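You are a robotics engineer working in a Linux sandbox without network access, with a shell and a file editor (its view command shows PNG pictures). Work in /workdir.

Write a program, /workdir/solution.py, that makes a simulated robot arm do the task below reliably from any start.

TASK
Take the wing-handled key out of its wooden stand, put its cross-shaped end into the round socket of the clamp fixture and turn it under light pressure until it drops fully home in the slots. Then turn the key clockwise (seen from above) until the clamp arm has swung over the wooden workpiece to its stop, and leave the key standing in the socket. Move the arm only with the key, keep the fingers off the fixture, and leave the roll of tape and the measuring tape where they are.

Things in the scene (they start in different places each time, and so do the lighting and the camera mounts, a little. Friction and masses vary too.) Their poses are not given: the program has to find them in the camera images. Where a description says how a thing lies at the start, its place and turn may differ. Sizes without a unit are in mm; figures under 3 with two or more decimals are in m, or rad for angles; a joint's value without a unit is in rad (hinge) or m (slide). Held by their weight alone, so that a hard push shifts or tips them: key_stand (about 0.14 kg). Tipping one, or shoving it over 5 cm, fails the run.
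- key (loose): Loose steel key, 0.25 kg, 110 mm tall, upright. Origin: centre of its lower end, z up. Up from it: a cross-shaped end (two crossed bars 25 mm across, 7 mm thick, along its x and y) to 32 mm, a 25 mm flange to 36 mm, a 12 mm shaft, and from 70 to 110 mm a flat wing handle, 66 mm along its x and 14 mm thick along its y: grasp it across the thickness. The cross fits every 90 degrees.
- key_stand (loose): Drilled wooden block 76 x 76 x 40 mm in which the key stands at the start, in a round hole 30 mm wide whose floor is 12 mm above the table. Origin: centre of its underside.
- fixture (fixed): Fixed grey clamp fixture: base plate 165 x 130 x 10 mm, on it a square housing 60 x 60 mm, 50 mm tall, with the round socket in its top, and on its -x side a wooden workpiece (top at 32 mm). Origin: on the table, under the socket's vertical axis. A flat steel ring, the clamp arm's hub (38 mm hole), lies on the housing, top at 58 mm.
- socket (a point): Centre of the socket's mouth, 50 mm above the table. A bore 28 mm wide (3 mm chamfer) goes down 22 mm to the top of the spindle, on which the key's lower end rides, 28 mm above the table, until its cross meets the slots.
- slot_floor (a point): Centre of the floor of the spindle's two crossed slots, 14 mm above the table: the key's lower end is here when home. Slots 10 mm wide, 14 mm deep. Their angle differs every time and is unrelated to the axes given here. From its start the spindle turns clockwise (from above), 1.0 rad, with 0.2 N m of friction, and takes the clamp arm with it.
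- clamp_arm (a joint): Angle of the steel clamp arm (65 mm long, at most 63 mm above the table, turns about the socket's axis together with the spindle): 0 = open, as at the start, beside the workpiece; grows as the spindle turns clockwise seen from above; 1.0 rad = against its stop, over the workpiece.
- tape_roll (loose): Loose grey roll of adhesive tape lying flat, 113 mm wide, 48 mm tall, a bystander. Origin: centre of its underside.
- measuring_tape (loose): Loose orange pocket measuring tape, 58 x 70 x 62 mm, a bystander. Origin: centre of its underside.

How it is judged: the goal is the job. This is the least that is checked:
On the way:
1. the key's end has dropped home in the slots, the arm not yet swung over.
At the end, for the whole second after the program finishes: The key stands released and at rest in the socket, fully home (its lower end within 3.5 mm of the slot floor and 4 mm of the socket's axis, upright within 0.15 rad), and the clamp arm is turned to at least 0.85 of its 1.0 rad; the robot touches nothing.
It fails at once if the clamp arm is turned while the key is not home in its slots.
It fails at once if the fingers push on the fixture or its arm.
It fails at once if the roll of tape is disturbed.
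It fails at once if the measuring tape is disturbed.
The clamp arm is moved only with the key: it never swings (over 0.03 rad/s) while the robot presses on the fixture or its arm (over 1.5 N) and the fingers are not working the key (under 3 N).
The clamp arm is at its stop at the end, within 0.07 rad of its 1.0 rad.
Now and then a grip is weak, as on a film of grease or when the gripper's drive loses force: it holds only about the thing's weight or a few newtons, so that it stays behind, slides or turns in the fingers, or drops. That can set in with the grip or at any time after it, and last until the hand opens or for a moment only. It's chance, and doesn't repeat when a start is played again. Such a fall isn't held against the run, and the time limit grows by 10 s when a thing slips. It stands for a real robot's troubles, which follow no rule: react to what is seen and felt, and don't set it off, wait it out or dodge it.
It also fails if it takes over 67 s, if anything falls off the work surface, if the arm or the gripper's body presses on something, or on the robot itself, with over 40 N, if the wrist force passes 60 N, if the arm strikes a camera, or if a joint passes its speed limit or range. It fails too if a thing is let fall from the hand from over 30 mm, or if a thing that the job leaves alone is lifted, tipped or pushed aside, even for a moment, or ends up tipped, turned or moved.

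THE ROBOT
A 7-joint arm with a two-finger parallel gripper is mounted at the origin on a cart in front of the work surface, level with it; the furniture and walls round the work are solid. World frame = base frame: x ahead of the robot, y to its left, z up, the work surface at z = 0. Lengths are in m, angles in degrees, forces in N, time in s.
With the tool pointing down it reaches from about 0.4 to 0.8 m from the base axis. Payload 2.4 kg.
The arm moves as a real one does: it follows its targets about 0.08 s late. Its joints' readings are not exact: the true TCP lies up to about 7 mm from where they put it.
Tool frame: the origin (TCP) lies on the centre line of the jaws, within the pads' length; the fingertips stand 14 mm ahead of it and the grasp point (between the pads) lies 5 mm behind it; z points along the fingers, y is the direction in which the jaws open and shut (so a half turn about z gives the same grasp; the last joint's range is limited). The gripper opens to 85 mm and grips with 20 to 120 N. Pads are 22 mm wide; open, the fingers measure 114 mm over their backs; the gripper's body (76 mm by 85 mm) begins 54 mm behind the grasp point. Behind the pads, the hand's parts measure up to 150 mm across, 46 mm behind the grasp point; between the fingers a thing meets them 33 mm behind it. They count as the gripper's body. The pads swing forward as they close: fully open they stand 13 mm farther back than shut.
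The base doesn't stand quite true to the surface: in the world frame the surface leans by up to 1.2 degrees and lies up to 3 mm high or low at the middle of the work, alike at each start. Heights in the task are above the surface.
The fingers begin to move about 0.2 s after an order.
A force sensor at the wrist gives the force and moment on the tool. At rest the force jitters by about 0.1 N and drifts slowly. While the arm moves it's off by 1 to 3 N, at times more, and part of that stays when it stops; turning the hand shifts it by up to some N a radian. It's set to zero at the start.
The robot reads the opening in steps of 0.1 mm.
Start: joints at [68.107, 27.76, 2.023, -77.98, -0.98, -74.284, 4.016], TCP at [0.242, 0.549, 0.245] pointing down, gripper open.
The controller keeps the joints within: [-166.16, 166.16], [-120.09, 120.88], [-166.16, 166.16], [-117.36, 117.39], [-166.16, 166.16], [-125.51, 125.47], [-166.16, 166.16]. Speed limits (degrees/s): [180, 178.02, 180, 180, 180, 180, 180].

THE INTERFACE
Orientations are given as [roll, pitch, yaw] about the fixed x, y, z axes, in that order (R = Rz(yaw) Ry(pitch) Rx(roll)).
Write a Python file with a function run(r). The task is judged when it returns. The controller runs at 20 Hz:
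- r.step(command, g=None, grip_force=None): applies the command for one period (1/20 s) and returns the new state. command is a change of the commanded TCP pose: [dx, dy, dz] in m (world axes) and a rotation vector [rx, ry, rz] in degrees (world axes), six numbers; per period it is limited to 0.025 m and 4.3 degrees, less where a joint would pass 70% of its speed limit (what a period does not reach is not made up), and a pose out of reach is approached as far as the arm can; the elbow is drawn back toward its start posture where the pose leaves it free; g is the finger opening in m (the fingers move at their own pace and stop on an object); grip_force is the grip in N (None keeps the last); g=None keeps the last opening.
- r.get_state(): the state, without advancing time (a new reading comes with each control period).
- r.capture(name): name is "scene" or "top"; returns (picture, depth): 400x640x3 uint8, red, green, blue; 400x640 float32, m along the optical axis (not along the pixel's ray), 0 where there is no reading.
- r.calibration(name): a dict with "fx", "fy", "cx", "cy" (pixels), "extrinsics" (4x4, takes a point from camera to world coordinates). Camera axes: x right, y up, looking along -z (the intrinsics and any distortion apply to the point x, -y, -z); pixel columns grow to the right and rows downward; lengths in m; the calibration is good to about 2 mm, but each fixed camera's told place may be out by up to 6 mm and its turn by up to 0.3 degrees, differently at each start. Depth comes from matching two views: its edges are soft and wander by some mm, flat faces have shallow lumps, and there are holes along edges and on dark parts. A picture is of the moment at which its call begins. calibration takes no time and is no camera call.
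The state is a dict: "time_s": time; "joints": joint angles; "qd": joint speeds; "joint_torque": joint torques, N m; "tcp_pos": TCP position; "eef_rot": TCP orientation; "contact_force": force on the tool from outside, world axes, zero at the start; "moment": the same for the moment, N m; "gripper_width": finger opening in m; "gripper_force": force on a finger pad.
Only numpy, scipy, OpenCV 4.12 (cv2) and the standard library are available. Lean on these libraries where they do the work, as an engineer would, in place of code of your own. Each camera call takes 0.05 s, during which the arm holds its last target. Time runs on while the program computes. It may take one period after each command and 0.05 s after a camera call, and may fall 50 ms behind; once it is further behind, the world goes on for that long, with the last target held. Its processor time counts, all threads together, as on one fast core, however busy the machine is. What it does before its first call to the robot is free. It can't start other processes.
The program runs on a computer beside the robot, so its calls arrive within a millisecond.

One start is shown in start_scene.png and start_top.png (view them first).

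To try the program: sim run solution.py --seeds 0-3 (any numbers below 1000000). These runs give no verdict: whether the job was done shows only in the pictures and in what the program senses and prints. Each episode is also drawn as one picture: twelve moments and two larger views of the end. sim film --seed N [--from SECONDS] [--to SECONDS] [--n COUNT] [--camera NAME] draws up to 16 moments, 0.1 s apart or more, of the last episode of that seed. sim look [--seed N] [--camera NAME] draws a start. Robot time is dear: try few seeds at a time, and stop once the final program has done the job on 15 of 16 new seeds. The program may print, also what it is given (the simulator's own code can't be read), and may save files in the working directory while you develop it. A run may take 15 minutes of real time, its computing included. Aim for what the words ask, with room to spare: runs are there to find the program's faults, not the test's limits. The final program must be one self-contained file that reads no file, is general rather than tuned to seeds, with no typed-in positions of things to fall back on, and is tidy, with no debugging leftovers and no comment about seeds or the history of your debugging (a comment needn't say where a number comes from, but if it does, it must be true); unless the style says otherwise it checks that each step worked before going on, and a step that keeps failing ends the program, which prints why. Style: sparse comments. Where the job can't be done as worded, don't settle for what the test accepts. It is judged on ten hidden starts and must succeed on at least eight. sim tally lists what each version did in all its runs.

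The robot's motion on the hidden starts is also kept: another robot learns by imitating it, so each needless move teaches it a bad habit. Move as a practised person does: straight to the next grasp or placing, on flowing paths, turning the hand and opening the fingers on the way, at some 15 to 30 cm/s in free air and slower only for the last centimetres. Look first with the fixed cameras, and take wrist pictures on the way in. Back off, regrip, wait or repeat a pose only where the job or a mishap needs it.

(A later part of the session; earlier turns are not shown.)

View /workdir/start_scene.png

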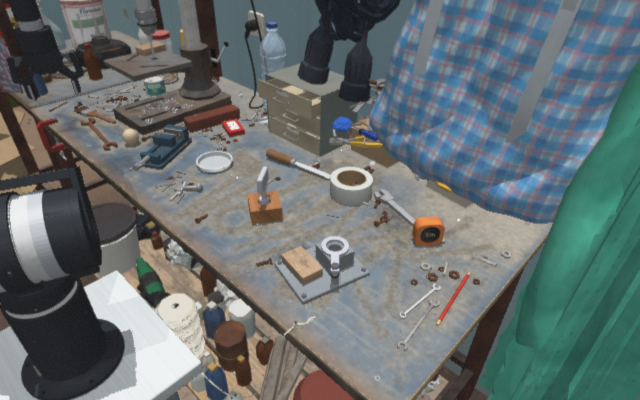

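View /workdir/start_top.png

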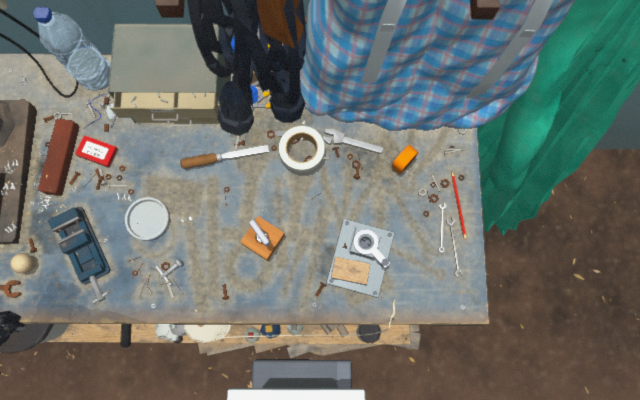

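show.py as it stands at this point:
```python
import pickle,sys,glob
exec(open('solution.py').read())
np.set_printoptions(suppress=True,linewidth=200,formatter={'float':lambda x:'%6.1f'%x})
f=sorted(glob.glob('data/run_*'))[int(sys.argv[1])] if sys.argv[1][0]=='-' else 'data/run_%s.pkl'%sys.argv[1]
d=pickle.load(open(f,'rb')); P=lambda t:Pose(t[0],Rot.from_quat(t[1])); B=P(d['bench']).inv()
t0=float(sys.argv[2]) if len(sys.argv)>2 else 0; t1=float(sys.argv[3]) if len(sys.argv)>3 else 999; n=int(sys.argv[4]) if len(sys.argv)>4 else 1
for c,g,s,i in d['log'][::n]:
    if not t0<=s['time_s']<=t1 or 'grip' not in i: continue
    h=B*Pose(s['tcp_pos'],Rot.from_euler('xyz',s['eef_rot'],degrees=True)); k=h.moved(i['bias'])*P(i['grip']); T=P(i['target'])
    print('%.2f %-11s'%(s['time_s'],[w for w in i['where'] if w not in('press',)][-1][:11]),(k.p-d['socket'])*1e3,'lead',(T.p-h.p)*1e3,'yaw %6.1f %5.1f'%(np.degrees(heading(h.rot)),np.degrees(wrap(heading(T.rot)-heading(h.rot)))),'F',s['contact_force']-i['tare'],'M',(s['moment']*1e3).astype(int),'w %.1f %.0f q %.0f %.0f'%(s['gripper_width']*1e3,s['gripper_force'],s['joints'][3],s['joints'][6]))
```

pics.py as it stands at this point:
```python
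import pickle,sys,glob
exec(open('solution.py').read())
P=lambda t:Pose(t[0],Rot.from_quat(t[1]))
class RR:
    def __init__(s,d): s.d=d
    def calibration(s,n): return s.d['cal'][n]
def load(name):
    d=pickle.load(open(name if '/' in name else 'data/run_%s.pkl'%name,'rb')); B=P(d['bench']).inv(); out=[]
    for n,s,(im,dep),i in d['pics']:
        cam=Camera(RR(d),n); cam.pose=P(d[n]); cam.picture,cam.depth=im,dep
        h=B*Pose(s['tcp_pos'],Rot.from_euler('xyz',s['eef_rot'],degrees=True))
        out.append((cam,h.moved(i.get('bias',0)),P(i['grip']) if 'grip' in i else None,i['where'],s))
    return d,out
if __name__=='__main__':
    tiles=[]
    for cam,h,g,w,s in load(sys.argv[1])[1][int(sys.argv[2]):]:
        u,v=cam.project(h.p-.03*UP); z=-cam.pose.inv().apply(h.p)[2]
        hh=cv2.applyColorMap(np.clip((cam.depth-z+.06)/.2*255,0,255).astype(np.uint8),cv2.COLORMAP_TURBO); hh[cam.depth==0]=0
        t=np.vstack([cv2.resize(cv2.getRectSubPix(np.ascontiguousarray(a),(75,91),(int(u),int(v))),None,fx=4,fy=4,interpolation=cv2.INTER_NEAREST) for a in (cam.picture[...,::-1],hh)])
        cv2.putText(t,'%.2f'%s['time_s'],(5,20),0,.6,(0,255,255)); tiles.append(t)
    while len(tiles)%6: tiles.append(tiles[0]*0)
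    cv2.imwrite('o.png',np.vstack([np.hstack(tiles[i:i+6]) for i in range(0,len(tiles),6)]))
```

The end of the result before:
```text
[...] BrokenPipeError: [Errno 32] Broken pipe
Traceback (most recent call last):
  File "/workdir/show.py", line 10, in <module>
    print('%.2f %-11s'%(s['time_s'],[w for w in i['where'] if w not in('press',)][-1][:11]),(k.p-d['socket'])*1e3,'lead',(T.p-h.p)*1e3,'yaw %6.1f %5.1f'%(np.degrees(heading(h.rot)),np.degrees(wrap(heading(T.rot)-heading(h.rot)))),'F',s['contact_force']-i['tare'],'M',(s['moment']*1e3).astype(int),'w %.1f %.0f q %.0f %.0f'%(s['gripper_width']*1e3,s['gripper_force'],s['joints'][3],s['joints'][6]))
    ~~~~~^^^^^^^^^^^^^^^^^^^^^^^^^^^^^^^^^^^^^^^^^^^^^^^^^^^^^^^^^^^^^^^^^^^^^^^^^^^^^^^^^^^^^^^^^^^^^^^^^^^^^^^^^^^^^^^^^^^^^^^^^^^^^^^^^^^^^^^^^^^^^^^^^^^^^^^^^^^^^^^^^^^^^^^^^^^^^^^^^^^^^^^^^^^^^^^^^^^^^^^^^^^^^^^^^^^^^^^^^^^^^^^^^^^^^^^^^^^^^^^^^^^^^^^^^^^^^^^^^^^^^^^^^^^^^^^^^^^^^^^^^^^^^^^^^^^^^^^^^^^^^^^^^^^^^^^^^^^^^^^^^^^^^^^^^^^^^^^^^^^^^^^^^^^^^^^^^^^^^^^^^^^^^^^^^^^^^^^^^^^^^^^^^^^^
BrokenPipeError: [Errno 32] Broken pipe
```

```bash
cd /workdir; python3 show.py 2156418 4.6 6.3 | cut -c1-40,84-170
```

```text
4.62 carry       [  65.8  250.9  100.2] 1 F [   1.4   -2.3   -2.5] M [-55  -8 -15] w 12.9 70 q -90 45
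4.67 carry       [  62.2  237.4  100.2] 2 F [   1.4   -2.9   -2.9] M [-49 -21  -4] w 12.9 70 q -90 43
4.72 carry       [  58.6  223.9  100.2] 2 F [   0.9   -2.5   -2.4] M [-66 -43 -36] w 12.9 70 q -91 42
4.77 carry       [  55.0  210.4  100.2] 2 F [   0.4   -3.0   -2.2] M [-66 -24 -11] w 12.9 70 q -92 40
4.82 carry       [  51.4  196.9  100.3] 2 F [   1.3   -2.2   -2.8] M [-65 -41 -29] w 12.9 70 q -93 39
4.87 carry       [  47.9  183.3  100.3] 2 F [   1.6   -2.4   -2.2] M [-60 -42 -16] w 12.9 70 q -94 38
4.92 carry       [  44.3  169.8  100.3] 2 F [   1.6   -2.0   -2.2] M [-58 -40   3] w 12.9 70 q -94 36
4.97 carry       [  40.7  156.3  100.3] 2 F [   1.6   -2.0   -2.0] M [-66 -38 -20] w 12.9 70 q -95 34
5.02 carry       [  37.1  142.8  100.3] 2 F [   1.8   -2.6   -2.6] M [-68 -47  -5] w 12.9 70 q -95 33
5.07 carry       [  33.5  129.3  100.4] 2 F [   1.5   -2.6   -3.5] M [-61 -39 -13] w 12.9 70 q -96 31
5.12 carry       [  29.9  115.8  100.4] 2 F [   0.5   -1.9   -2.8] M [-66 -40 -33] w 12.9 70 q -96 30
5.17 carry       [  26.3  102.3  100.4] 2 F [   0.7   -3.3   -3.5] M [-60 -48 -24] w 12.9 70 q -97 28
5.22 carry       [  22.8   88.8  100.4] 2 F [   2.1   -2.8   -2.4] M [-62 -37 -19] w 12.9 70 q -97 27
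5.27 carry       [  19.2   75.3  100.4] 2 F [   1.8   -3.0   -2.5] M [-61 -54 -22] w 12.9 70 q -97 25
5.32 carry       [  15.6   61.7  100.4] 2 F [   1.9   -0.8   -3.3] M [ 61 -56 -13] w 12.9 70 q -97 23
5.42 carry       [   6.5   36.0  100.6] 1 F [   0.8   -1.3   -3.1] M [-45 -31 -31] w 12.9 70 q -97 20
5.47 carry       [   4.0   26.8  100.7] 1 F [   0.9   -2.0   -2.5] M [-43 -37 -37] w 13.5 31 q -97 19
5.52 carry       [   1.3   17.1  100.8] 0 F [   0.3   -3.7   -0.7] M [-161   -5  -17] w 13.7 16 q -97 18
5.57 carry       [  -1.0    9.4  100.7] 1 F [   0.8   -3.1   -1.5] M [-119   -6  -23] w 12.7 74 q -97 17
5.67 carry       [  -3.6    0.3  100.0] 2 F [   1.2   -2.5   -1.7] M [-111  -21  -20] w 12.7 74 q -97 16
5.72 carry       [  -2.7   -1.0   98.9] 2 F [   1.1   -2.8   -1.9] M [-99  -5 -19] w 12.7 74 q -97 16
5.77 carry       [  -1.1   -1.3   97.2] 1 F [   1.5   -2.6   -1.7] M [-103  -50  -16] w 12.7 74 q -97 16
5.82 carry       [   0.6   -0.9   94.4] 0 F [   1.5   -2.3   -1.0] M [-47 -67 -27] w 12.7 74 q -97 16
5.92 carry       [  -1.0    1.5   85.7] 1 F [   1.0   -1.8   -1.7] M [-18  24 -26] w 12.7 74 q -98 16
5.97 carry       [  -0.7    1.4   81.3] 1 F [   1.9   -2.1   -1.2] M [-91 -31 -31] w 12.7 74 q -98 16
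6.02 carry       [  -0.5    1.3   76.2] 1 F [   1.3   -2.0   -2.2] M [-70 -78 -29] w 12.7 74 q -99 16
6.07 carry       [  -0.9    1.4   71.3] 1 F [   1.1   -1.6   -2.5] M [-54 -10 -28] w 12.7 74 q -99 16
6.12 carry       [  -1.0    1.4   67.2] 1 F [   1.0   -1.9   -2.8] M [-59 -12 -28] w 12.7 74 q -99 16
6.17 carry       [  -0.9    1.2   64.0] 1 F [   0.9   -2.2   -2.6] M [-62 -49 -19] w 12.7 74 q -99 16
6.22 carry       [  -0.5    1.1   61.9] 0 F [   1.2   -2.6   -2.7] M [-97 -60 -21] w 12.7 74 q -99 16
6.27 lower       [  -0.1    1.1   60.6] 0 F [  -0.2   -0.3   -0.1] M [-62 -38 -28] w 12.7 74 q -99 16
```

```bash
cd /workdir; cat > solution.py <<'E'
"""Take the key from its stand, seat it in the clamp's socket and turn the clamp shut.

Units are m, rad, N and s. Poses are in the bench frame: the world frame levelled so that
the work surface is z = 0.
"""
import itertools

import cv2
import numpy as np
from scipy.optimize import least_squares
from scipy.spatial import cKDTree
from scipy.spatial.transform import Rotation as Rot

cv2.setNumThreads(1)

X, Y, UP = np.eye(3)
LEVEL = X + Y
AREA, CELL = np.array([[0.34, -0.42], [0.80, 0.42]]), 0.002

# The things
STAND_FLOOR, HUB_TOP, SPINDLE_TOP, SLOT_FLOOR = 0.012, 0.058, 0.028, 0.014
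IN_BORE, HOME = 0.040, 0.020  # the key's lower end is below these
ABOVE_THINGS = 0.068
KEY_LENGTH, KEY_WEIGHT, WING_WIDTH, WING_THICKNESS = 0.110, 2.5, 0.066, 0.014
CLAMP_TRAVEL = 1.0

# The robot; places on the hand are in the tool frame
DT = 0.05
SHOULDER, UPPER_ARM, FOREARM, WRIST = 0.268, 0.440, 0.407, -0.300
BODY_RADIUS, BODY_SPAN, BODY_LEDGE, SENSOR = 0.0372, (-0.148, -0.122), -0.1596, -0.165
HAND_BALLS = np.array([[0, 0, WRIST, 0.090], [0, 0, -0.21, 0.040], [0, 0, -0.14, 0.045], [0, 0, -0.09, 0.040],
                       [0, 0.055, -0.065, 0.024], [0, -0.055, -0.065, 0.024],
                       [0, 0.047, -0.015, 0.013], [0, -0.047, -0.015, 0.013]])

# The way of working
SPEED, TURN_SPEED, RAMP = 0.28, 1.2, 0.5
SEARCH_SPEED, CLAMP_SPEED = 0.5, 0.8
OPENING, WIDE_OPENING, GRIP_FORCE = 0.05, 0.082, 70.0
GRASP_HEIGHT = 0.087  # of the TCP above the key's lower end
CARRY_HEIGHT, CLEAR_HEIGHT = 0.10, 0.18
WRIST_AT_SOCKET = np.radians([-40, 70])  # leaves the last joint room for both turns
TOUCH, PRESS, BUMP, STOP_TORQUE = 3.0, 7.0, 12.0, 0.48
SIDE_GIVE, DOWN_GIVE, TWIST_GIVE, MAX_LEAD = 9e-5, 3e-5, 0.015, 0.0012
ATTEMPTS = 6


class Mishap(Exception):
    """A step did not work; the job can be taken up again from where the key is now."""


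class Failure(Exception):
    """The job cannot go on."""


def turn_z(angle):
    return Rot.from_rotvec(angle * UP)


def wrap(angle):
    return (angle + np.pi) % (2 * np.pi) - np.pi


def azimuth(v):
    return np.arctan2(v[..., 1], v[..., 0])


def heading(pose):
    return azimuth(pose.rot.apply(X))


def lean(key):
    return np.arccos(np.clip(key.rot.apply(UP)[2], -1, 1))


class Pose:
    def __init__(self, p=(0.0, 0.0, 0.0), rot=Rot.identity()):
        self.p, self.rot = np.array(p, float), rot

    def __mul__(self, other):
        return Pose(self.apply(other.p), self.rot * other.rot)

    def apply(self, points):
        return points @ self.rot.as_matrix().T + self.p

    def inv(self):
        return Pose(-self.rot.inv().apply(self.p), self.rot.inv())

    def moved(self, shift):
        return Pose(self.p + shift, self.rot)


WING = Pose(GRASP_HEIGHT * UP)
PINCH = Pose(GRASP_HEIGHT * UP, Rot.from_rotvec(np.pi * X))  # the key in the tool frame


# ---------------------------------------------------------------- seeing

def grid(lo, hi, cell, z=0.0):
    x, y = np.meshgrid(np.arange(lo[0], hi[0] + cell / 2, cell),
                       np.arange(lo[1], hi[1] + cell / 2, cell), indexing="ij")
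    return np.stack([x, y, np.full_like(x, z)], -1)


def within(q, centre, half):
    return np.all(abs(q[..., :2] - centre) < half, -1)


def in_area(q):
    return within(q, AREA.mean(0), (AREA[1] - AREA[0]) / 2)


class Camera:
    def __init__(self, r, name):
        self.r, self.name = r, name
        c = r.calibration(name)
        self.focal, self.centre = np.array([c["fx"], -c["fy"]]), np.array([c["cx"], c["cy"]])
        told = np.asarray(c["extrinsics"])
        self.pose = self.told = Pose(told[:3, 3], Rot.from_matrix(told[:3, :3]))
        self.shoot()
        rows, columns = self.depth.shape
        pixels = np.stack(np.meshgrid(np.arange(columns), np.arange(rows)), -1)
        self.rays = np.dstack([(pixels - self.centre) / self.focal, -np.ones((rows, columns))])
        self.level()

    def shoot(self):
        self.picture, self.depth = self.r.capture(self.name)

    def project(self, points):
        q = self.pose.inv().apply(points)
        return (self.centre + self.focal * q[..., :2] / -q[..., 2:]).astype(np.float32)

    def points(self, window=np.s_[:, :], mask=True):
        """Surface points, without those smeared over a depth edge."""
        depth = self.depth[window]
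        if depth.size == 0:
            return np.zeros((0, 3))
        step = cv2.morphologyEx(depth, cv2.MORPH_GRADIENT, cv2.getStructuringElement(cv2.MORPH_CROSS, (3, 3)))
        good = (depth > 0) & (step < 0.016) & mask
        return self.pose.apply(self.rays[window][good] * depth[good, None])

    def points_near(self, centre, radius):
        u, v = self.project(centre)
        half = 1.2 * radius * self.focal[0] / np.linalg.norm(centre - self.pose.p)
        points = self.points(tuple(slice(max(int(c - half), 0), max(int(c + half), 0)) for c in (v, u)))
        return points[np.linalg.norm(points - centre, axis=1) < radius]

    def grey_points(self):
        return self.points(mask=cv2.cvtColor(self.picture, cv2.COLOR_RGB2HSV)[..., 1] < 80)

    def level(self):
        """Correct the pose so that the work surface is seen at z = 0."""
        q = self.points()[::7]
        q = q[in_area(q) & (abs(q[:, 2]) < 0.03)]
        middle = np.r_[AREA.mean(0), 0.0]
        a = np.c_[(q - middle)[:, :2], np.ones(len(q))]
        plane = np.array([0.0, 0.0, np.median(q[:, 2])])
        for band in (0.012, 0.006, 0.004, 0.004):
            near = abs(a @ plane - q[:, 2]) < band
            plane = np.linalg.lstsq(a[near], q[near, 2], rcond=None)[0]
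        surface = Pose(middle + plane[2] * UP, Rot.from_rotvec([plane[1], -plane[0], 0.0]))
        self.pose = Pose(middle) * surface.inv() * self.pose

    def height_map(self):
        q = self.pose.apply(self.rays * self.depth[..., None])[self.depth > 0]
        q = q[in_area(q) & (q[:, 2] < 0.2)]
        heights = np.full(grid(*AREA, CELL).shape[:2], -1.0, np.float32)
        np.maximum.at(heights, tuple(np.round((q[:, :2] - AREA[0]) / CELL).astype(int).T), q[:, 2])
        heights = np.where(heights < -0.5, cv2.dilate(heights, np.ones((3, 3), np.uint8)), heights)
        return np.maximum(heights, 0.0)


def match_heights(heights, model, size, yaws):
    """Best place and turn of a height model in a height map."""
    cells = grid((-size, -size), (size, size), CELL)
    best = (np.inf, None)
    for yaw in yaws:
        template = model(Pose(rot=turn_z(-yaw)).apply(cells)).astype(np.float32)
        cost, _, (u, v), _ = cv2.minMaxLoc(cv2.matchTemplate(heights.astype(np.float32), template, cv2.TM_SQDIFF))
        if cost < best[0]:
            best = (cost, Pose(np.r_[AREA[0] + size + np.array([v, u]) * CELL, 0.0], turn_z(yaw)))
    return best[1]


def match_outline(cam, guess, z, inside, search, turns=(0.0,)):
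    """Pose and contrast of a bright, level shape at height z; inside(q) is q's depth inside its outline."""
    cell, size = 0.0005, 0.037
    offsets = grid((-size, -size), (size, size), cell)
    cells = grid(guess.p[:2] - size - search, guess.p[:2] + size + search, cell, z)
    view = cv2.remap(cam.picture.min(2).astype(np.float32), cam.project(cells), None, cv2.INTER_LINEAR)
    best = (None, -np.inf)
    for turn in turns:
        rot = turn_z(turn) * guess.rot
        d = inside(Pose(rot=rot.inv()).apply(offsets))
        edges = d * np.exp(-0.5 * (d / 0.0015) ** 2)
        edges /= np.where(edges > 0, edges[edges > 0].sum(), -edges[edges < 0].sum())
        _, contrast, _, (u, v) = cv2.minMaxLoc(cv2.matchTemplate(view, edges.astype(np.float32), cv2.TM_CCORR))
        if contrast > best[1]:
            best = (Pose(guess.p + (v * cell - search, u * cell - search, 0.0), rot), contrast)
    return best


def housing_heights(q):
    radius = np.hypot(q[..., 0], q[..., 1])
    return np.select([radius < 0.014, (radius > 0.019) & (radius < 0.029), within(q, 0, 0.030)],
                     [0.020, HUB_TOP, 0.050], 0.010)


def inside_hub(q):
    return 0.005 - abs(np.hypot(q[..., 0], q[..., 1]) - 0.024)


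def inside_wing_top(q):
    return np.minimum(0.031 - abs(q[..., 0]), 0.0055 - abs(q[..., 1]))


def box_distance(q, z, half):
    d = abs(q - z * UP) - half
    return np.linalg.norm(np.maximum(d, 0), axis=-1) + np.minimum(d.max(-1), 0)


def key_distance(q):
    """Signed distance of points in the key's frame from its surface."""
    radial = np.hypot(q[..., :1], q[..., 1:2]) * X + q * UP
    return np.min([box_distance(q, 0.016, (0.0125, 0.0035, 0.016)),
                   box_distance(q, 0.016, (0.0035, 0.0125, 0.016)),
                   box_distance(radial, 0.034, (0.0125, 1, 0.002)),
                   box_distance(radial, 0.053, (0.006, 1, 0.02)),
                   box_distance(q, 0.090, (0.030, 0.004, 0.017)) - 0.003], 0)


def thin(points, count):
    return points[::len(points) // count + 1]


def key_misfit(points, key, slides=(0.0,)):
    """How badly the points fit the key, for each slide of it along its axis."""
    d = key_distance(key.inv().apply(points) - np.reshape(slides, (-1, 1, 1)) * UP)
    return np.log1p((d / 0.002) ** 2).mean(1)


def fit_key(points, guess, spread):
    """Key pose that fits the points; spread is how far the guess may be out along and about its axes."""
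    local = (guess * WING).inv().apply(thin(points, 300))

    def residuals(x):
        step = x * spread
        d = key_distance((local - step[:3]) @ Rot.from_rotvec(step[3:]).as_matrix() + WING.p) / 0.002
        return np.r_[np.sign(d) * np.sqrt(np.log1p(d * d)), x]

    step = least_squares(residuals, np.zeros(6), method="lm", max_nfev=12, xtol=1e-3, ftol=1e-3).x * spread
    return guess * WING * Pose(step[:3], Rot.from_rotvec(step[3:])) * WING.inv()


def fit_key_height(points, key):
    """The misfit rises sharply only once the model is some 3 mm too low, so that knee gives the height."""
    slides = np.arange(-0.016, 0.0121, 0.001)
    knee = slides[np.argmin(key_misfit(thin(points, 300), key, slides) + 22 * slides)]
    return key * Pose((knee + 0.003) * UP)


def find_hub(cam, rough, search):
    hub, contrast = match_outline(cam, Pose(rough), HUB_TOP, inside_hub, search)
    if contrast < 10:
        raise Failure(f"the {cam.name} camera does not show the clamp's socket")
    return hub.p


def find_socket(top, heights):
    rough = match_heights(np.minimum(heights, 0.07), housing_heights, 0.05, np.radians(np.arange(0, 90, 15)))
    return find_hub(top, rough.p, 0.008)


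def find_wing(cam, guess):
    points = cam.points_near(guess.apply(WING.p), 0.06)
    points = points[points[:, 2] > guess.p[2] + 0.04]
    if len(points) < 25:
        raise Failure(f"the {cam.name} camera does not show the key")
    rough = fit_key(points, guess, np.array([0.01, 0.01, 1e-4, 1e-4, 1e-4, 0.1]))
    rough = Pose(np.r_[rough.p[:2], guess.p[2]], turn_z(heading(rough)))
    return match_outline(cam, rough, guess.p[2] + KEY_LENGTH - 0.001, inside_wing_top, 0.008,
                         np.radians(np.arange(-10, 11, 2.5)))[0]


def find_key_in_stand(top, heights):
    tall = np.select([heights > 0.135, heights > 0.095], [2.5, 1.0], 0.0)
    rough = match_heights(tall, lambda q: within(q, 0, (0.033, 0.008)), 0.046, np.radians(np.arange(0, 180, 12)))
    return find_wing(top, rough.moved(STAND_FLOOR * UP))


def find_loose_key(cams, scenery):
    """The key, standing or lying, among what is seen beside the scenery; None if there is no good fit."""
    points = np.vstack([cam.grey_points() for cam in cams])
    points = points[in_area(points) & (points[:, 2] > 0.007) & (points[:, 2] < 0.15)]
    points = points[scenery.query(points, distance_upper_bound=0.01)[0] > 0.005]
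    points = points[cKDTree(points).query_ball_point(points, 0.008, return_length=True) >= 7]
    if len(points) < 50:
        return None
    core = points[np.argmax(cKDTree(points).query_ball_point(points, 0.035, return_length=True))]
    points = points[np.linalg.norm(points - core, axis=1) < 0.10]
    top = np.percentile(points[:, 2], 98)
    if top > 0.095:
        wing = points[points[:, 2] > top - 0.035].mean(0)
        guesses = [Pose(np.r_[wing[:2], top - KEY_LENGTH], turn_z(yaw)) for yaw in np.arange(4) * np.pi / 4]
        spread = np.array([0.01, 0.01, 0.003, 0.03, 0.03, 0.4])
    else:
        guesses = [Pose(points.mean(0) - 0.006 * UP, Rot.from_euler("xz", [np.pi / 2, yaw])) * Pose(-0.075 * UP)
                   for yaw in np.arange(10) * np.pi / 5]
        spread = np.array([0.02, 0.02, 0.02, 0.3, 0.4, 0.2])
    key = min((fit_key(points, guess, spread) for guess in guesses), key=lambda k: key_misfit(points, k)[0])
    key = fit_key(points, key, spread)
    if key_misfit(points, key)[0] > 1.0:
        return None
    return fit_key_height(points, key) if top > 0.095 else key


def find_held_key(cam, hand, expected):
    """The key in or under the hand, which may have slid or tipped between the pads; None if it is not there."""
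    points = cam.points_near(expected.apply(0.04 * UP), 0.09)
    q = hand.inv().apply(points)
    off_fingers = (q[:, 2] > 0.021) | ((abs(q[:, 0]) > 0.017) & (q[:, 2] > -0.022))
    points = points[(points[:, 2] > ABOVE_THINGS) & (abs(q[:, 1]) < 0.022) & off_fingers]
    if len(points) < 25:
        return None
    slides = np.arange(-0.036, 0.017, 0.004)
    tips = [0.0] if expected.p[2] < IN_BORE else np.linspace(-0.45, 0.45, 7)
    poses = [expected * WING * Pose(rot=Rot.from_rotvec(tip * Y)) * WING.inv() for tip in tips]
    misfits = [key_misfit(thin(points, 120), pose, slides) + 10 * slides + abs(tip) for pose, tip in zip(poses, tips)]
    i, j = np.unravel_index(np.argmin(misfits), np.shape(misfits))
    key = fit_key(points, poses[i] * Pose((slides[j] + 0.003) * UP), np.array([0.005, 0.003, 1e-4, 0.003, 0.06, 0.003]))
    return fit_key_height(points, key)


def clamp_direction(cam, socket):
    q = cam.points_near(socket + HUB_TOP * UP, 0.07) - socket
    q = q[(abs(q[:, 2] - HUB_TOP) < 0.007) & (np.hypot(q[:, 0], q[:, 1]) > 0.046)]
    return azimuth(np.median(q, 0)) if len(q) >= 8 else None


def hand_offset(cam, hand):
    """Shift from the given pose of the hand to where its round base is seen; None if it is not seen."""
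    q = hand.inv().apply(cam.points_near(hand.apply(BODY_SPAN[0] * UP), 0.065))
    side = q[(q[:, 2] > BODY_SPAN[0]) & (q[:, 2] < BODY_SPAN[1]), :2]
    if len(side) < 80:
        return None
    fit = least_squares(lambda c: np.hypot(*(1000 * side - c).T) - 1000 * BODY_RADIUS, np.zeros(2),
                        loss="soft_l1", xtol=1e-3)
    centre = fit.x / 1000
    ledge = q[(abs(np.hypot(*(q[:, :2] - centre).T) - 0.0305) < 0.0035) & (abs(q[:, 2] - BODY_LEDGE) < 0.014), 2]
    if np.median(abs(fit.fun)) > 2.0:
        return None
    return hand.rot.apply(np.r_[centre, np.median(ledge) - BODY_LEDGE if len(ledge) >= 15 else 0.0])


# ---------------------------------------------------------------- moving

def posture(p, rot):
    """Reach from shoulder to wrist and the three wrist joints, roughly, for TCP poses with the elbow up."""
    wrist = p + rot.apply(WRIST * UP) - SHOULDER * UP
    reach = np.linalg.norm(wrist, axis=-1)
    dip = np.arccos(np.clip((reach ** 2 + FOREARM ** 2 - UPPER_ARM ** 2) / (2 * reach * FOREARM), -1, 1))
    forearm = Rot.from_euler("ZY", np.stack([azimuth(wrist), np.arccos(wrist[..., 2] / reach) + dip], -1))
    return reach, (forearm.inv() * rot * turn_z(np.pi)).as_euler("ZYZ")


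def hazard(scenery, start, end, bow=np.zeros(3)):
    """How far a stroke goes past the arm's comfortable range or into the scenery; 0 if it is safe."""
    share = np.linspace(0, 1, 13)[:, None]
    p = start.p + share * (end.p - start.p) + 4 * share * (1 - share) * bow
    rot = Rot.from_rotvec(share * (end.rot * start.rot.inv()).as_rotvec()) * start.rot
    reach, joints = posture(p, rot)
    balls = p[:, None] + HAND_BALLS[:, :3] @ rot.inv().as_matrix()
    room = np.minimum(scenery.query(balls, k=[4], distance_upper_bound=0.1)[0][..., 0], balls[..., 2])
    overs = (abs(reach - 0.625) - 0.185, 0.2 * (abs(joints) - np.radians([150, 118, 150])), HAND_BALLS[:, 3] - room)
    return sum(np.maximum(over, 0).sum() for over in overs)


class Stroke:
    """A move with soft ends, straight but for its bow. Strokes that overlap in time add up to a flowing path."""

    def __init__(self, start, duration, shift, turn, bow):
        self.start, self.end = start, start + duration
        self.shift, self.turn, self.bow = shift, turn, bow

    def share(self, t):
        total = self.end - self.start
        ramp, t = min(RAMP, total / 2), min(max(t - self.start, 0.0), total)
        u = min(t, total - t)
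        gone = u - ramp / 2 if u > ramp else (u - ramp / np.pi * np.sin(np.pi * u / ramp)) / 2
        return gone / (total - ramp) if t < total / 2 else 1 - gone / (total - ramp)

    def apply(self, pose, t):
        s = self.share(t)
        return Pose(pose.p + s * self.shift + 4 * s * (1 - s) * self.bow, Rot.from_rotvec(s * self.turn) * pose.rot)


class Arm:
    """Poses here are those that the joints' readings give."""

    def __init__(self, r, bench):
        self.r, self.bench = r, bench
        self.opening, self.clock = OPENING, 0.0
        self.read(r.get_state())
        self.target = self.pose
        self.stop()

    def read(self, state):
        to_bench = self.bench.inv()
        self.pose = to_bench * Pose(state["tcp_pos"], Rot.from_euler("xyz", state["eef_rot"], degrees=True))
        self.force, self.moment = to_bench.rot.apply([state["contact_force"], state["moment"]])
        self.width, self.squeeze = state["gripper_width"], state["gripper_force"]

    def command(self, target):
        shift, turn = target.p - self.target.p, (target.rot * self.target.rot.inv()).as_rotvec()
        share = 1 / max(1.0, np.linalg.norm(shift) / 0.024, np.linalg.norm(turn) / np.radians(4.2))
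        self.target = Pose(self.target.p + share * shift, Rot.from_rotvec(share * turn) * self.target.rot)
        shift, turn = self.bench.rot.apply(share * np.array([shift, turn]))
        self.read(self.r.step(np.r_[shift, np.degrees(turn)], self.opening, GRIP_FORCE))

    def stop(self):
        self.origin, self.strokes = self.target, []

    def nudge(self, target):
        self.command(target)
        self.stop()

    def planned(self, t=np.inf):
        pose = self.origin
        for stroke in self.strokes:
            pose = stroke.apply(pose, t)
        return pose

    def plan(self, goal, start=0.0, duration=None, bow=np.zeros(3)):
        """Add a stroke from the end of the planned path to goal; returns the time at which it ends."""
        end = self.planned()
        shift, turn = goal.p - end.p, (goal.rot * end.rot.inv()).as_rotvec()
        if duration is None:
            duration = max(np.linalg.norm(shift) / SPEED, np.linalg.norm(turn) / TURN_SPEED) + RAMP
        self.strokes.append(Stroke(max(start, self.clock), duration, shift, turn, bow))
        return self.strokes[-1].end

    def advance(self, periods=1.0):
        self.clock += periods * DT
        self.command(self.planned(self.clock))

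    def follow(self, check, until=None):
        """Go along the planned path up to the given time, or else to its end."""
        end = max(stroke.end for stroke in self.strokes) if until is None else until
        while self.clock < end - 1e-6:
            self.advance()
            check()
        if until is None:
            self.stop()

    def brake(self):
        if self.strokes:
            for periods in (0.8, 0.6, 0.4, 0.2):
                self.advance(periods)
        self.stop()

    def wait_for(self, done):
        for _ in range(20):
            if done():
                break
            self.advance()

    def shoot(self, cam):
        """Take a picture on the move; the steps before and after make up for the period it takes."""
        self.advance(1.5)
        cam.shoot()
        self.clock += DT / 2


# ---------------------------------------------------------------- the job

class Job:
    def __init__(self, r):
        self.cams = self.top, self.scene = Camera(r, "top"), Camera(r, "scene")
        heights = self.top.height_map()
        self.socket = find_socket(self.top, heights)
        self.key = find_key_in_stand(self.top, heights)
        self.clamp_open = clamp_direction(self.top, self.socket)
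        if self.clamp_open is None:
            raise Failure("the top camera does not show the clamp arm")
        self.tie_cameras()
        self.scenery = self.survey()
        benches = [cam.told * cam.pose.inv() for cam in self.cams]
        self.arm = Arm(r, Pose(np.mean([b.p for b in benches], 0), Rot.concatenate([b.rot for b in benches]).mean()))
        self.bias = np.zeros(3)  # from the hand's pose as read to its pose as seen
        self.grip, self.held, self.sightings = PINCH, False, 0
        self.tare = np.zeros(3)

    def tie_cameras(self):
        """Shift and turn the scene camera so that it sees socket and key where the top camera does."""
        scene = self.scene
        scene.pose = scene.pose.moved(self.socket - find_hub(scene, self.socket, 0.022))
        turn = wrap(azimuth(self.key.p - self.socket) - azimuth(find_wing(scene, self.key).p - self.socket))
        scene.pose = Pose(self.socket, turn_z(np.clip(turn, -0.01, 0.01))) * Pose(-self.socket) * scene.pose

    def survey(self):
        """Everything on and over the bench except the key."""
        points = np.vstack([cam.points() for cam in self.cams])
        points = points[within(points, (0.62, 0.0), (0.28, 0.55)) & (points[:, 2] > 0.006) & (points[:, 2] < 0.7)]
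        on_key = within(points, self.key.p[:2], 0.05) & (points[:, 2] > 0.045) & (points[:, 2] < 0.14)
        return cKDTree(points[~on_key], balanced_tree=False)

    # What is known of the hand and the key in it

    def hand(self):
        return self.arm.pose.moved(self.bias)

    def key_end(self):
        return self.hand().apply(self.grip.p)

    def hand_for(self, key):
        return (key * self.grip.inv()).moved(-self.bias)

    def in_socket(self, p):
        return p[2] < IN_BORE and np.hypot(*(p - self.socket)[:2]) < 0.012

    def load(self):
        """Force on the key from what it touches."""
        return self.arm.force - self.tare

    def twist(self):
        """Moment on the key about its lower end."""
        return self.arm.moment - np.cross(self.key_end() - self.hand().apply(SENSOR * UP), self.load())

    def clamp_angle(self):
        direction = clamp_direction(self.scene, self.socket)
        return None if direction is None else wrap(self.clamp_open - direction)

    def sight_key(self):
        """Refine the grip from the last picture; returns whether the key has slipped in the fingers."""
        hand = self.hand()
        expected = hand * self.grip
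        seen = find_held_key(self.scene, hand, expected)
        if seen is None:
            if self.arm.squeeze < 0.3 * GRIP_FORCE:
                self.held = False
                raise Mishap("the key is no longer in the hand")
            return False
        change = expected.inv() * seen
        tip = change.rot.as_rotvec()[1]
        if expected.p[2] < IN_BORE:
            change, tip = Pose(change.p * UP), 0.0
        slipped = abs(change.p[2]) > 0.005 or abs(tip) > 0.09
        if slipped:
            self.sightings = 0
        weight = 1.0 if slipped else max(1 / (self.sightings + 1.25), 0.35)
        self.sightings += 1
        if abs((PINCH.inv() * self.grip).rot.as_rotvec()[1] + tip) < 0.06:
            tip = -(PINCH.inv() * self.grip).rot.as_rotvec()[1]
        self.bias = self.bias + expected.rot.apply(weight * change.p * Y)
        self.grip = self.grip * Pose(weight * change.p * (X + UP), Rot.from_rotvec(weight * tip * Y))
        return slipped

    def watch_way(self):
        if np.linalg.norm(self.arm.force) > BUMP:
            self.arm.nudge(self.arm.pose)
            raise Mishap("the hand met something on its way")

    def watch_grip(self):
        if self.arm.width < 0.009:
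            self.held = False
            raise Mishap("the key slipped out of the fingers")
        if self.arm.squeeze < 0.6 * GRIP_FORCE:
            self.sightings = 0

    def watch_carry(self):
        self.watch_grip()
        self.watch_way()

    # Moves in free air

    def cross_to(self, goal, start=0.0):
        """Plan a stroke that bows toward or away from the robot only as far as it must."""
        end = self.arm.planned()
        outward = turn_z(azimuth(end.p + goal.p)).apply(X)
        best = (np.inf, None)
        for size in (0.0, 0.02, -0.02, 0.04, -0.04, 0.06, 0.08):
            if best[0] > 0.15 * abs(size):
                cost = hazard(self.scenery, end, goal, size * outward) + 0.15 * abs(size)
                best = min(best, (cost, size))
        return self.arm.plan(goal, start, bow=best[1] * outward)

    def wrist_excess(self, rot):
        """How far the key must be turned from rot to leave the last joint room at the socket."""
        hand = self.hand_for(Pose(self.socket, rot))
        joint = posture(hand.p, hand.rot)[1][2]
        return joint - np.clip(joint, *WRIST_AT_SOCKET)

    def close_on(self, width):
        arm = self.arm
        arm.opening = 0.0
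        arm.wait_for(lambda: arm.squeeze > 0.5 * GRIP_FORCE)
        if abs(arm.width - width) > 0.004:
            raise Mishap("the fingers did not close on the key's wing")

    def grasp(self):
        arm = self.arm
        self.grip, self.sightings, arm.opening = PINCH, 0, OPENING
        place = self.key.apply(WING.p) - WING.p
        if self.in_socket(place):
            place = self.socket + place * UP

        def effort(key):
            hand = self.hand_for(key.moved(0.075 * UP))
            return ((hand.rot * arm.target.rot.inv()).magnitude() + 1.5 * abs(self.wrist_excess(key.rot))
                    + 10 * hazard(self.scenery, arm.target, hand))

        key = min((Pose(place, turn_z(heading(self.key) + half)) for half in (0.0, np.pi)), key=effort)
        above = self.cross_to(self.hand_for(key.moved(0.075 * UP)))
        down = arm.plan(self.hand_for(key), above - 0.3, 0.95)
        for moment, weight in ((above - 0.6, 1.0), (above - 0.35, 0.5), (above - 0.1, 0.4)):
            arm.follow(self.watch_way, moment)
            arm.shoot(self.scene)
            offset = hand_offset(self.scene, self.hand())
            if offset is not None:
                self.bias = self.bias + weight * offset
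                arm.plan(self.hand_for(key), duration=0.45)
        arm.follow(self.watch_way, down - 0.2)
        arm.opening = 0.0
        arm.follow(self.watch_way)
        self.tare = arm.force - KEY_WEIGHT * UP
        self.close_on(WING_THICKNESS)
        self.held = True

    def carry(self):
        """Lift the key, bring it over the socket and down to the hub, checking the grip on the way."""
        arm = self.arm
        rot = turn_z(heading(self.hand() * self.grip))
        rot = turn_z(self.wrist_excess(rot)) * rot
        mouth = Pose(self.socket + (HUB_TOP + 0.002) * UP, rot)
        lifted = arm.plan(arm.target.moved((CARRY_HEIGHT - self.key_end()[2]) * UP))
        above = self.cross_to(self.hand_for(Pose(self.socket + CARRY_HEIGHT * UP, rot)), lifted - 0.35)
        forces = []

        def watch():
            self.watch_carry()
            forces.append(arm.force)

        down = None
        for moment in (above - 0.5, above - 0.25, above):
            arm.follow(watch, max(moment, lifted - 0.1))
            arm.shoot(self.scene)
            slipped = self.sight_key()
            if down is None:
                arm.plan(self.hand_for(mouth.moved(0.04 * UP)), duration=0.5)
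                down = arm.plan(self.hand_for(mouth), max(above - 0.25, arm.clock + 0.2), 0.85)
            else:
                down = max(down, arm.plan(self.hand_for(mouth), duration=0.7 if slipped else 0.45) + 0.15)
        arm.follow(watch, down - 0.15)
        arm.stop()
        self.tare = np.median(forces[-8:], 0)

    def let_go(self):
        arm = self.arm
        arm.brake()
        arm.opening, self.held = max(arm.opening, OPENING, min(arm.width + 0.02, WIDE_OPENING)), False
        loose = min(arm.width + 0.012, arm.opening - 0.002)
        arm.wait_for(lambda: arm.width > loose)
        if self.hand().p[2] < CLEAR_HEIGHT:
            arm.plan(arm.target.moved((CLEAR_HEIGHT - self.hand().p[2]) * UP))
            arm.follow(lambda: None)

    # Moves in contact

    def press(self, speed, turn=None, slide=None):
        """One period of bearing down lightly on the key, giving way sideways and about its axis unless told to move."""
        arm, load = self.arm, self.load()
        if slide is None:
            side = np.hypot(*load[:2]) + 1e-9
            slide = load * LEVEL * SIDE_GIVE * np.clip(side - 0.8, 0, 12) / side
        if turn is None:
            torque = self.twist()[2]
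            turn = TWIST_GIVE * (torque - np.clip(torque, -0.04, 0.04))
        rise = -speed * DT
        if load[2] > TOUCH:
            rise = max(DOWN_GIVE * (load[2] - PRESS), arm.pose.p[2] - MAX_LEAD - arm.target.p[2])
        pivot = arm.target.apply(self.grip.p)
        arm.nudge(Pose(pivot + slide + rise * UP, turn_z(turn)) * Pose(-pivot) * arm.target)
        self.watch_grip()
        if self.hand().p[2] < SLOT_FLOOR + GRASP_HEIGHT - 0.011:
            raise Mishap("the fingers slid down the key")
        if np.linalg.norm(self.load()) > 3 * BUMP:
            arm.nudge(arm.pose)

    def lower(self):
        """Lower the key until it stands on something."""
        heights = []
        for _ in range(120):
            z = self.key_end()[2]
            floor = SPINDLE_TOP if z > SPINDLE_TOP - 0.004 else SLOT_FLOOR
            self.press(np.clip(3 * (z - floor), 0.012, 0.024))
            heights = heights + [self.key_end()[2]] if self.load()[2] > TOUCH else []
            if len(heights) >= 3 and heights[-3] - heights[-1] < 0.0002:
                return
        raise Mishap("the key did not come to stand")

    def slide_in(self):
        """The key stands on the socket's rim: slide it away from the point on which it bears."""
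        contact = np.zeros(3)
        for _ in range(60):
            load = self.load()
            if load[2] > TOUCH:
                contact = 0.6 * contact + 0.4 * np.cross(UP, self.twist()) / load[2]
                slide = -0.008 * DT * contact / max(np.linalg.norm(contact), 0.003)
            else:
                slide = None
            self.press(0.012, slide=slide)
            if self.key_end()[2] < IN_BORE + 0.003:
                return
            if np.hypot(*load[:2]) > BUMP:
                break
        raise Mishap("the key did not enter the socket")

    def find_slots(self):
        """Turn anticlockwise, against the spindle's stop, so that the clamp cannot move before the key is home."""
        start, heights = heading(self.arm.pose), [self.key_end()[2]]
        for _ in range(110):
            riding = self.load()[2] > TOUCH and self.twist()[2] > -0.12
            self.press(0.015, SEARCH_SPEED * DT if riding else None)
            heights.append(self.key_end()[2])
            if heights[-12:][0] - heights[-1] > 0.002:
                return
            if wrap(heading(self.arm.pose) - start) > np.radians(105):
                break
        raise Mishap("the key found no slots")

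    def seat(self):
        for _ in range(5):
            self.lower()
            self.scene.shoot()
            if self.sight_key():
                raise Mishap("the key slid in the fingers")
            if self.key_end()[2] > IN_BORE:
                self.slide_in()
            elif (PINCH.inv() * self.grip).rot.magnitude() > 0.1:
                raise Mishap("the key is askew in the fingers")
            elif self.key_end()[2] > HOME:
                self.find_slots()
            else:
                return
        raise Mishap("the key did not drop home")

    def turn_clamp(self):
        arm = self.arm
        travel = CLAMP_TRAVEL - max(self.clamp_angle() or 0.0, 0.0)
        if travel > 0.85 * CLAMP_TRAVEL:
            travel = CLAMP_TRAVEL
        start, play, turned = heading(arm.pose), 0.0, 0.0
        for i in itertools.count():
            to_go = travel + play - turned
            self.press(0.005, -DT * min(0.2 + 0.15 * i, np.clip(4.0 * to_go, 0.2, CLAMP_SPEED)))
            turned = wrap(start - heading(arm.pose))
            torque = self.twist()[2]
            if torque < 0.12 and turned < 0.3:
                play = turned
            if arm.width > WING_THICKNESS + 0.003:
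                raise Mishap("the key turned in the fingers")
            if torque > STOP_TORQUE:
                break
            if turned > CLAMP_TRAVEL + 0.5 or i > 150:
                raise Mishap("the clamp arm's stop was not felt")
        arm.opening = OPENING
        for _ in range(3):
            self.press(0.0)

    def check_result(self):
        self.scene.shoot()
        hand = self.hand()
        key = find_held_key(self.scene, hand, Pose(self.socket + SLOT_FLOOR * UP, turn_z(heading(hand))))
        if key is None or key.p[2] > HOME:
            raise Mishap("the key does not stand home in the socket")
        angle = self.clamp_angle()
        if angle is not None and angle < CLAMP_TRAVEL - 0.2:
            raise Mishap("the clamp arm is not at its stop")

    # After a mishap

    def look_for_key(self):
        arm = self.arm
        for hidden in (False, True):
            if hidden:
                aside = turn_z(0.5 if arm.target.p[1] > 0 else -0.5)
                self.cross_to((Pose(rot=aside) * arm.target).moved(0.04 * UP))
                arm.follow(self.watch_way)
            for cam in self.cams:
                cam.shoot()
            self.key = find_loose_key(self.cams, self.scenery)
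            if self.key is not None:
                return
        raise Failure("the key is nowhere to be seen")

    def free_spot(self, near):
        spots = grid(*AREA, 0.02).reshape(-1, 3)
        room = self.scenery.query(spots + 0.02 * UP, k=[8], distance_upper_bound=0.1)[0][:, 0]
        flat = abs(np.hypot(spots[:, 0], spots[:, 1]) - 0.54) < 0.07
        cost = np.linalg.norm(spots - near * LEVEL, axis=1) + 10 * np.maximum(0.065 - room, 0) + ~flat
        return spots[np.argmin(cost)]

    def plan_stand_up(self):
        """Hand poses that take the lying key by the ends of its wing, swing it upright and set it down."""
        key = self.key if self.key.rot.apply(Y)[2] > 0 else self.key * Pose(rot=turn_z(np.pi))
        spot = self.free_spot(key.p)
        safety = lambda poses: sum(hazard(self.scenery, a, b) for a, b in zip(poses, poses[1:]))
        turning = lambda a, b: (b.rot * a.rot.inv()).magnitude()
        options = []
        for slant, half in itertools.product(np.radians([45, 30, 15]), (0.0, np.pi)):
            # The pads' lowest corner goes 5 mm past the wing's middle plane.
            along, across = np.array([[0, -np.cos(slant), -np.sin(slant)], [0, -np.sin(slant), np.cos(slant)]])
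            corner = np.array([0, -0.005, 0.09 + 0.011 * np.cos(2 * slant)])
            hold = Pose(corner - 0.008 * along - 0.011 * across,
                        Rot.from_matrix(np.c_[np.cross(X, along), X, along]) * turn_z(half))
            pick = key * hold
            before, raised = pick.moved(0.08 * UP), Pose(pick.p * LEVEL + 0.16 * UP, pick.rot)
            cost = 50 * safety([self.hand(), Pose(raised.p, pick.rot), pick]) + turning(self.hand(), pick) - 2 * slant
            for yaw in np.arange(12) * np.pi / 6:
                put = Pose(spot, turn_z(yaw)) * hold
                over = put.moved(0.07 * UP)
                options.append((cost + 50 * safety([raised, over, put]) + turning(pick, put),
                                (before, pick, raised, over, put)))
        cost, poses = min(options, key=lambda option: option[0])
        if cost > 8:
            raise Failure("the key lies where the hand cannot stand it up")
        return [pose.moved(-self.bias) for pose in poses]

    def feel_down(self, depth, check):
        """Go down slowly by depth at most; returns whether something was touched."""
        arm, free = self.arm, self.arm.force[2]
        for _ in range(int(depth / 0.0008)):
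            arm.nudge(arm.target.moved(-0.0008 * UP))
            check()
            if arm.force[2] > free + TOUCH + 1:
                arm.nudge(arm.pose)
                return True
        return False

    def stand_up(self):
        arm = self.arm
        before, pick, raised, over, put = self.plan_stand_up()
        arm.opening = WIDE_OPENING
        arm.plan(pick.moved(0.008 * UP), arm.plan(before) - 0.15, 0.9)
        arm.follow(self.watch_way)
        if self.feel_down(0.0085, self.watch_way):
            arm.nudge(arm.target * Pose(-0.006 * UP))
        self.close_on(WING_WIDTH)

        def watch():
            self.watch_way()
            if arm.width < WING_WIDTH - 0.008:
                raise Mishap("the key slipped out of the fingers")

        arm.plan(put.moved(0.01 * UP), arm.plan(over, arm.plan(raised) - 0.4) - 0.2, 0.9)
        arm.follow(watch)
        if not self.feel_down(0.03, watch):
            raise Mishap("the key did not come to stand")
        arm.opening = WIDE_OPENING
        arm.wait_for(lambda: arm.width > WIDE_OPENING - 0.003)
        arm.plan((arm.target * Pose(-0.04 * UP)).moved(0.10 * UP))
        arm.follow(self.watch_way)

    def do(self):
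        for _ in range(ATTEMPTS):
            try:
                if self.key is None:
                    self.look_for_key()
                if lean(self.key) > 0.5:
                    self.stand_up()
                    self.key = None
                    continue
                if not self.held:
                    self.grasp()
                if not self.in_socket(self.key_end()):
                    self.carry()
                self.seat()
                self.turn_clamp()
                self.let_go()
                self.check_result()
                print("The key stands home in the socket and the clamp arm is at its stop.")
                return
            except Mishap as mishap:
                print("Mishap:", mishap)
                if self.held and not self.in_socket(self.key_end()):
                    self.arm.brake()
                else:
                    self.let_go()
                    self.key = None
        raise Failure(f"the job was not done in {ATTEMPTS} attempts")


def run(r):
    try:
        Job(r).do()
    except Failure as failure:
        print("Giving up:", failure)
E
cat > t4.py <<'E'
from pics import *
import time
np.set_printoptions(suppress=True,linewidth=220,precision=1)
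for f in sorted(glob.glob('data/run_*'))[1:]:
    d,ps=load(f); print(f)
    for cam,h,g,w,s in ps:
        if g is None or 'sight_hand' in w or s['gripper_width']>.02: continue
        e=h*g; out=[]; t=time.process_time()
        for dz,tip in ((0,0),(.025,0),(-.012,0),(.01,.3),(0,-.2)):
            if e.p[2]<.045: 
                tip=0; dz=min(dz,.039-e.p[2])
            k=find_held_key(cam,h,e*Pose(dz*UP)*WING*Pose(rot=Rot.from_rotvec(tip*Y))*WING.inv()); c=e.inv()*k
            out.append(np.r_[c.p*1e3,np.degrees(c.rot.as_rotvec()[1])])
        print('z %3d'%(e.p[2]*1e3),*out,'%.3f'%((time.process_time()-t)/5))
class R:
    def __init__(s,d): s.d=d
    def calibration(s,n): return s.d[n+'_cal']
    def capture(s,n): return s.d[n][0]
    def get_state(s): return s.d['state']
for i in range(8):
    t=time.process_time(); j=Job(R(pickle.load(open(f'data/s{i}.pkl','rb')))); t=time.process_time()-t
    a=j.hand_for(j.key.moved(.075*UP)); b=j.hand_for(Pose(j.socket+.1*UP,j.key.rot)); t1=time.process_time(); j.cross_to(a); j.cross_to(b)
    print(i,'%.2f %.3f'%(t,time.process_time()-t1),j.socket*1e3,j.key.p*1e3,round(np.degrees(j.clamp_open)),round(j.clamp_angle(),2),j.scenery.n,[s.bow*1e3 for s in j.arm.strokes],np.degrees(posture(j.arm.pose.p,j.arm.pose.rot)[1]),'%.3f'%hazard(j.scenery,a,b),find_loose_key(j.cams,j.scenery).p*1e3)
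E
OMP_NUM_THREADS=1 OPENBLAS_NUM_THREADS=1 python3 t4.py
```

```text
Traceback (most recent call last):
  File "/workdir/t4.py", line 5, in <module>
    d,ps=load(f); print(f)
         ~~~~^^^
  File "/workdir/pics.py", line 10, in load
    cam=Camera(RR(d),n); cam.pose=P(d[n]); cam.picture,cam.depth=im,dep
  File "<string>", line 119, in __init__
  File "<string>", line 126, in shoot
AttributeError: 'RR' object has no attribute 'capture'
```

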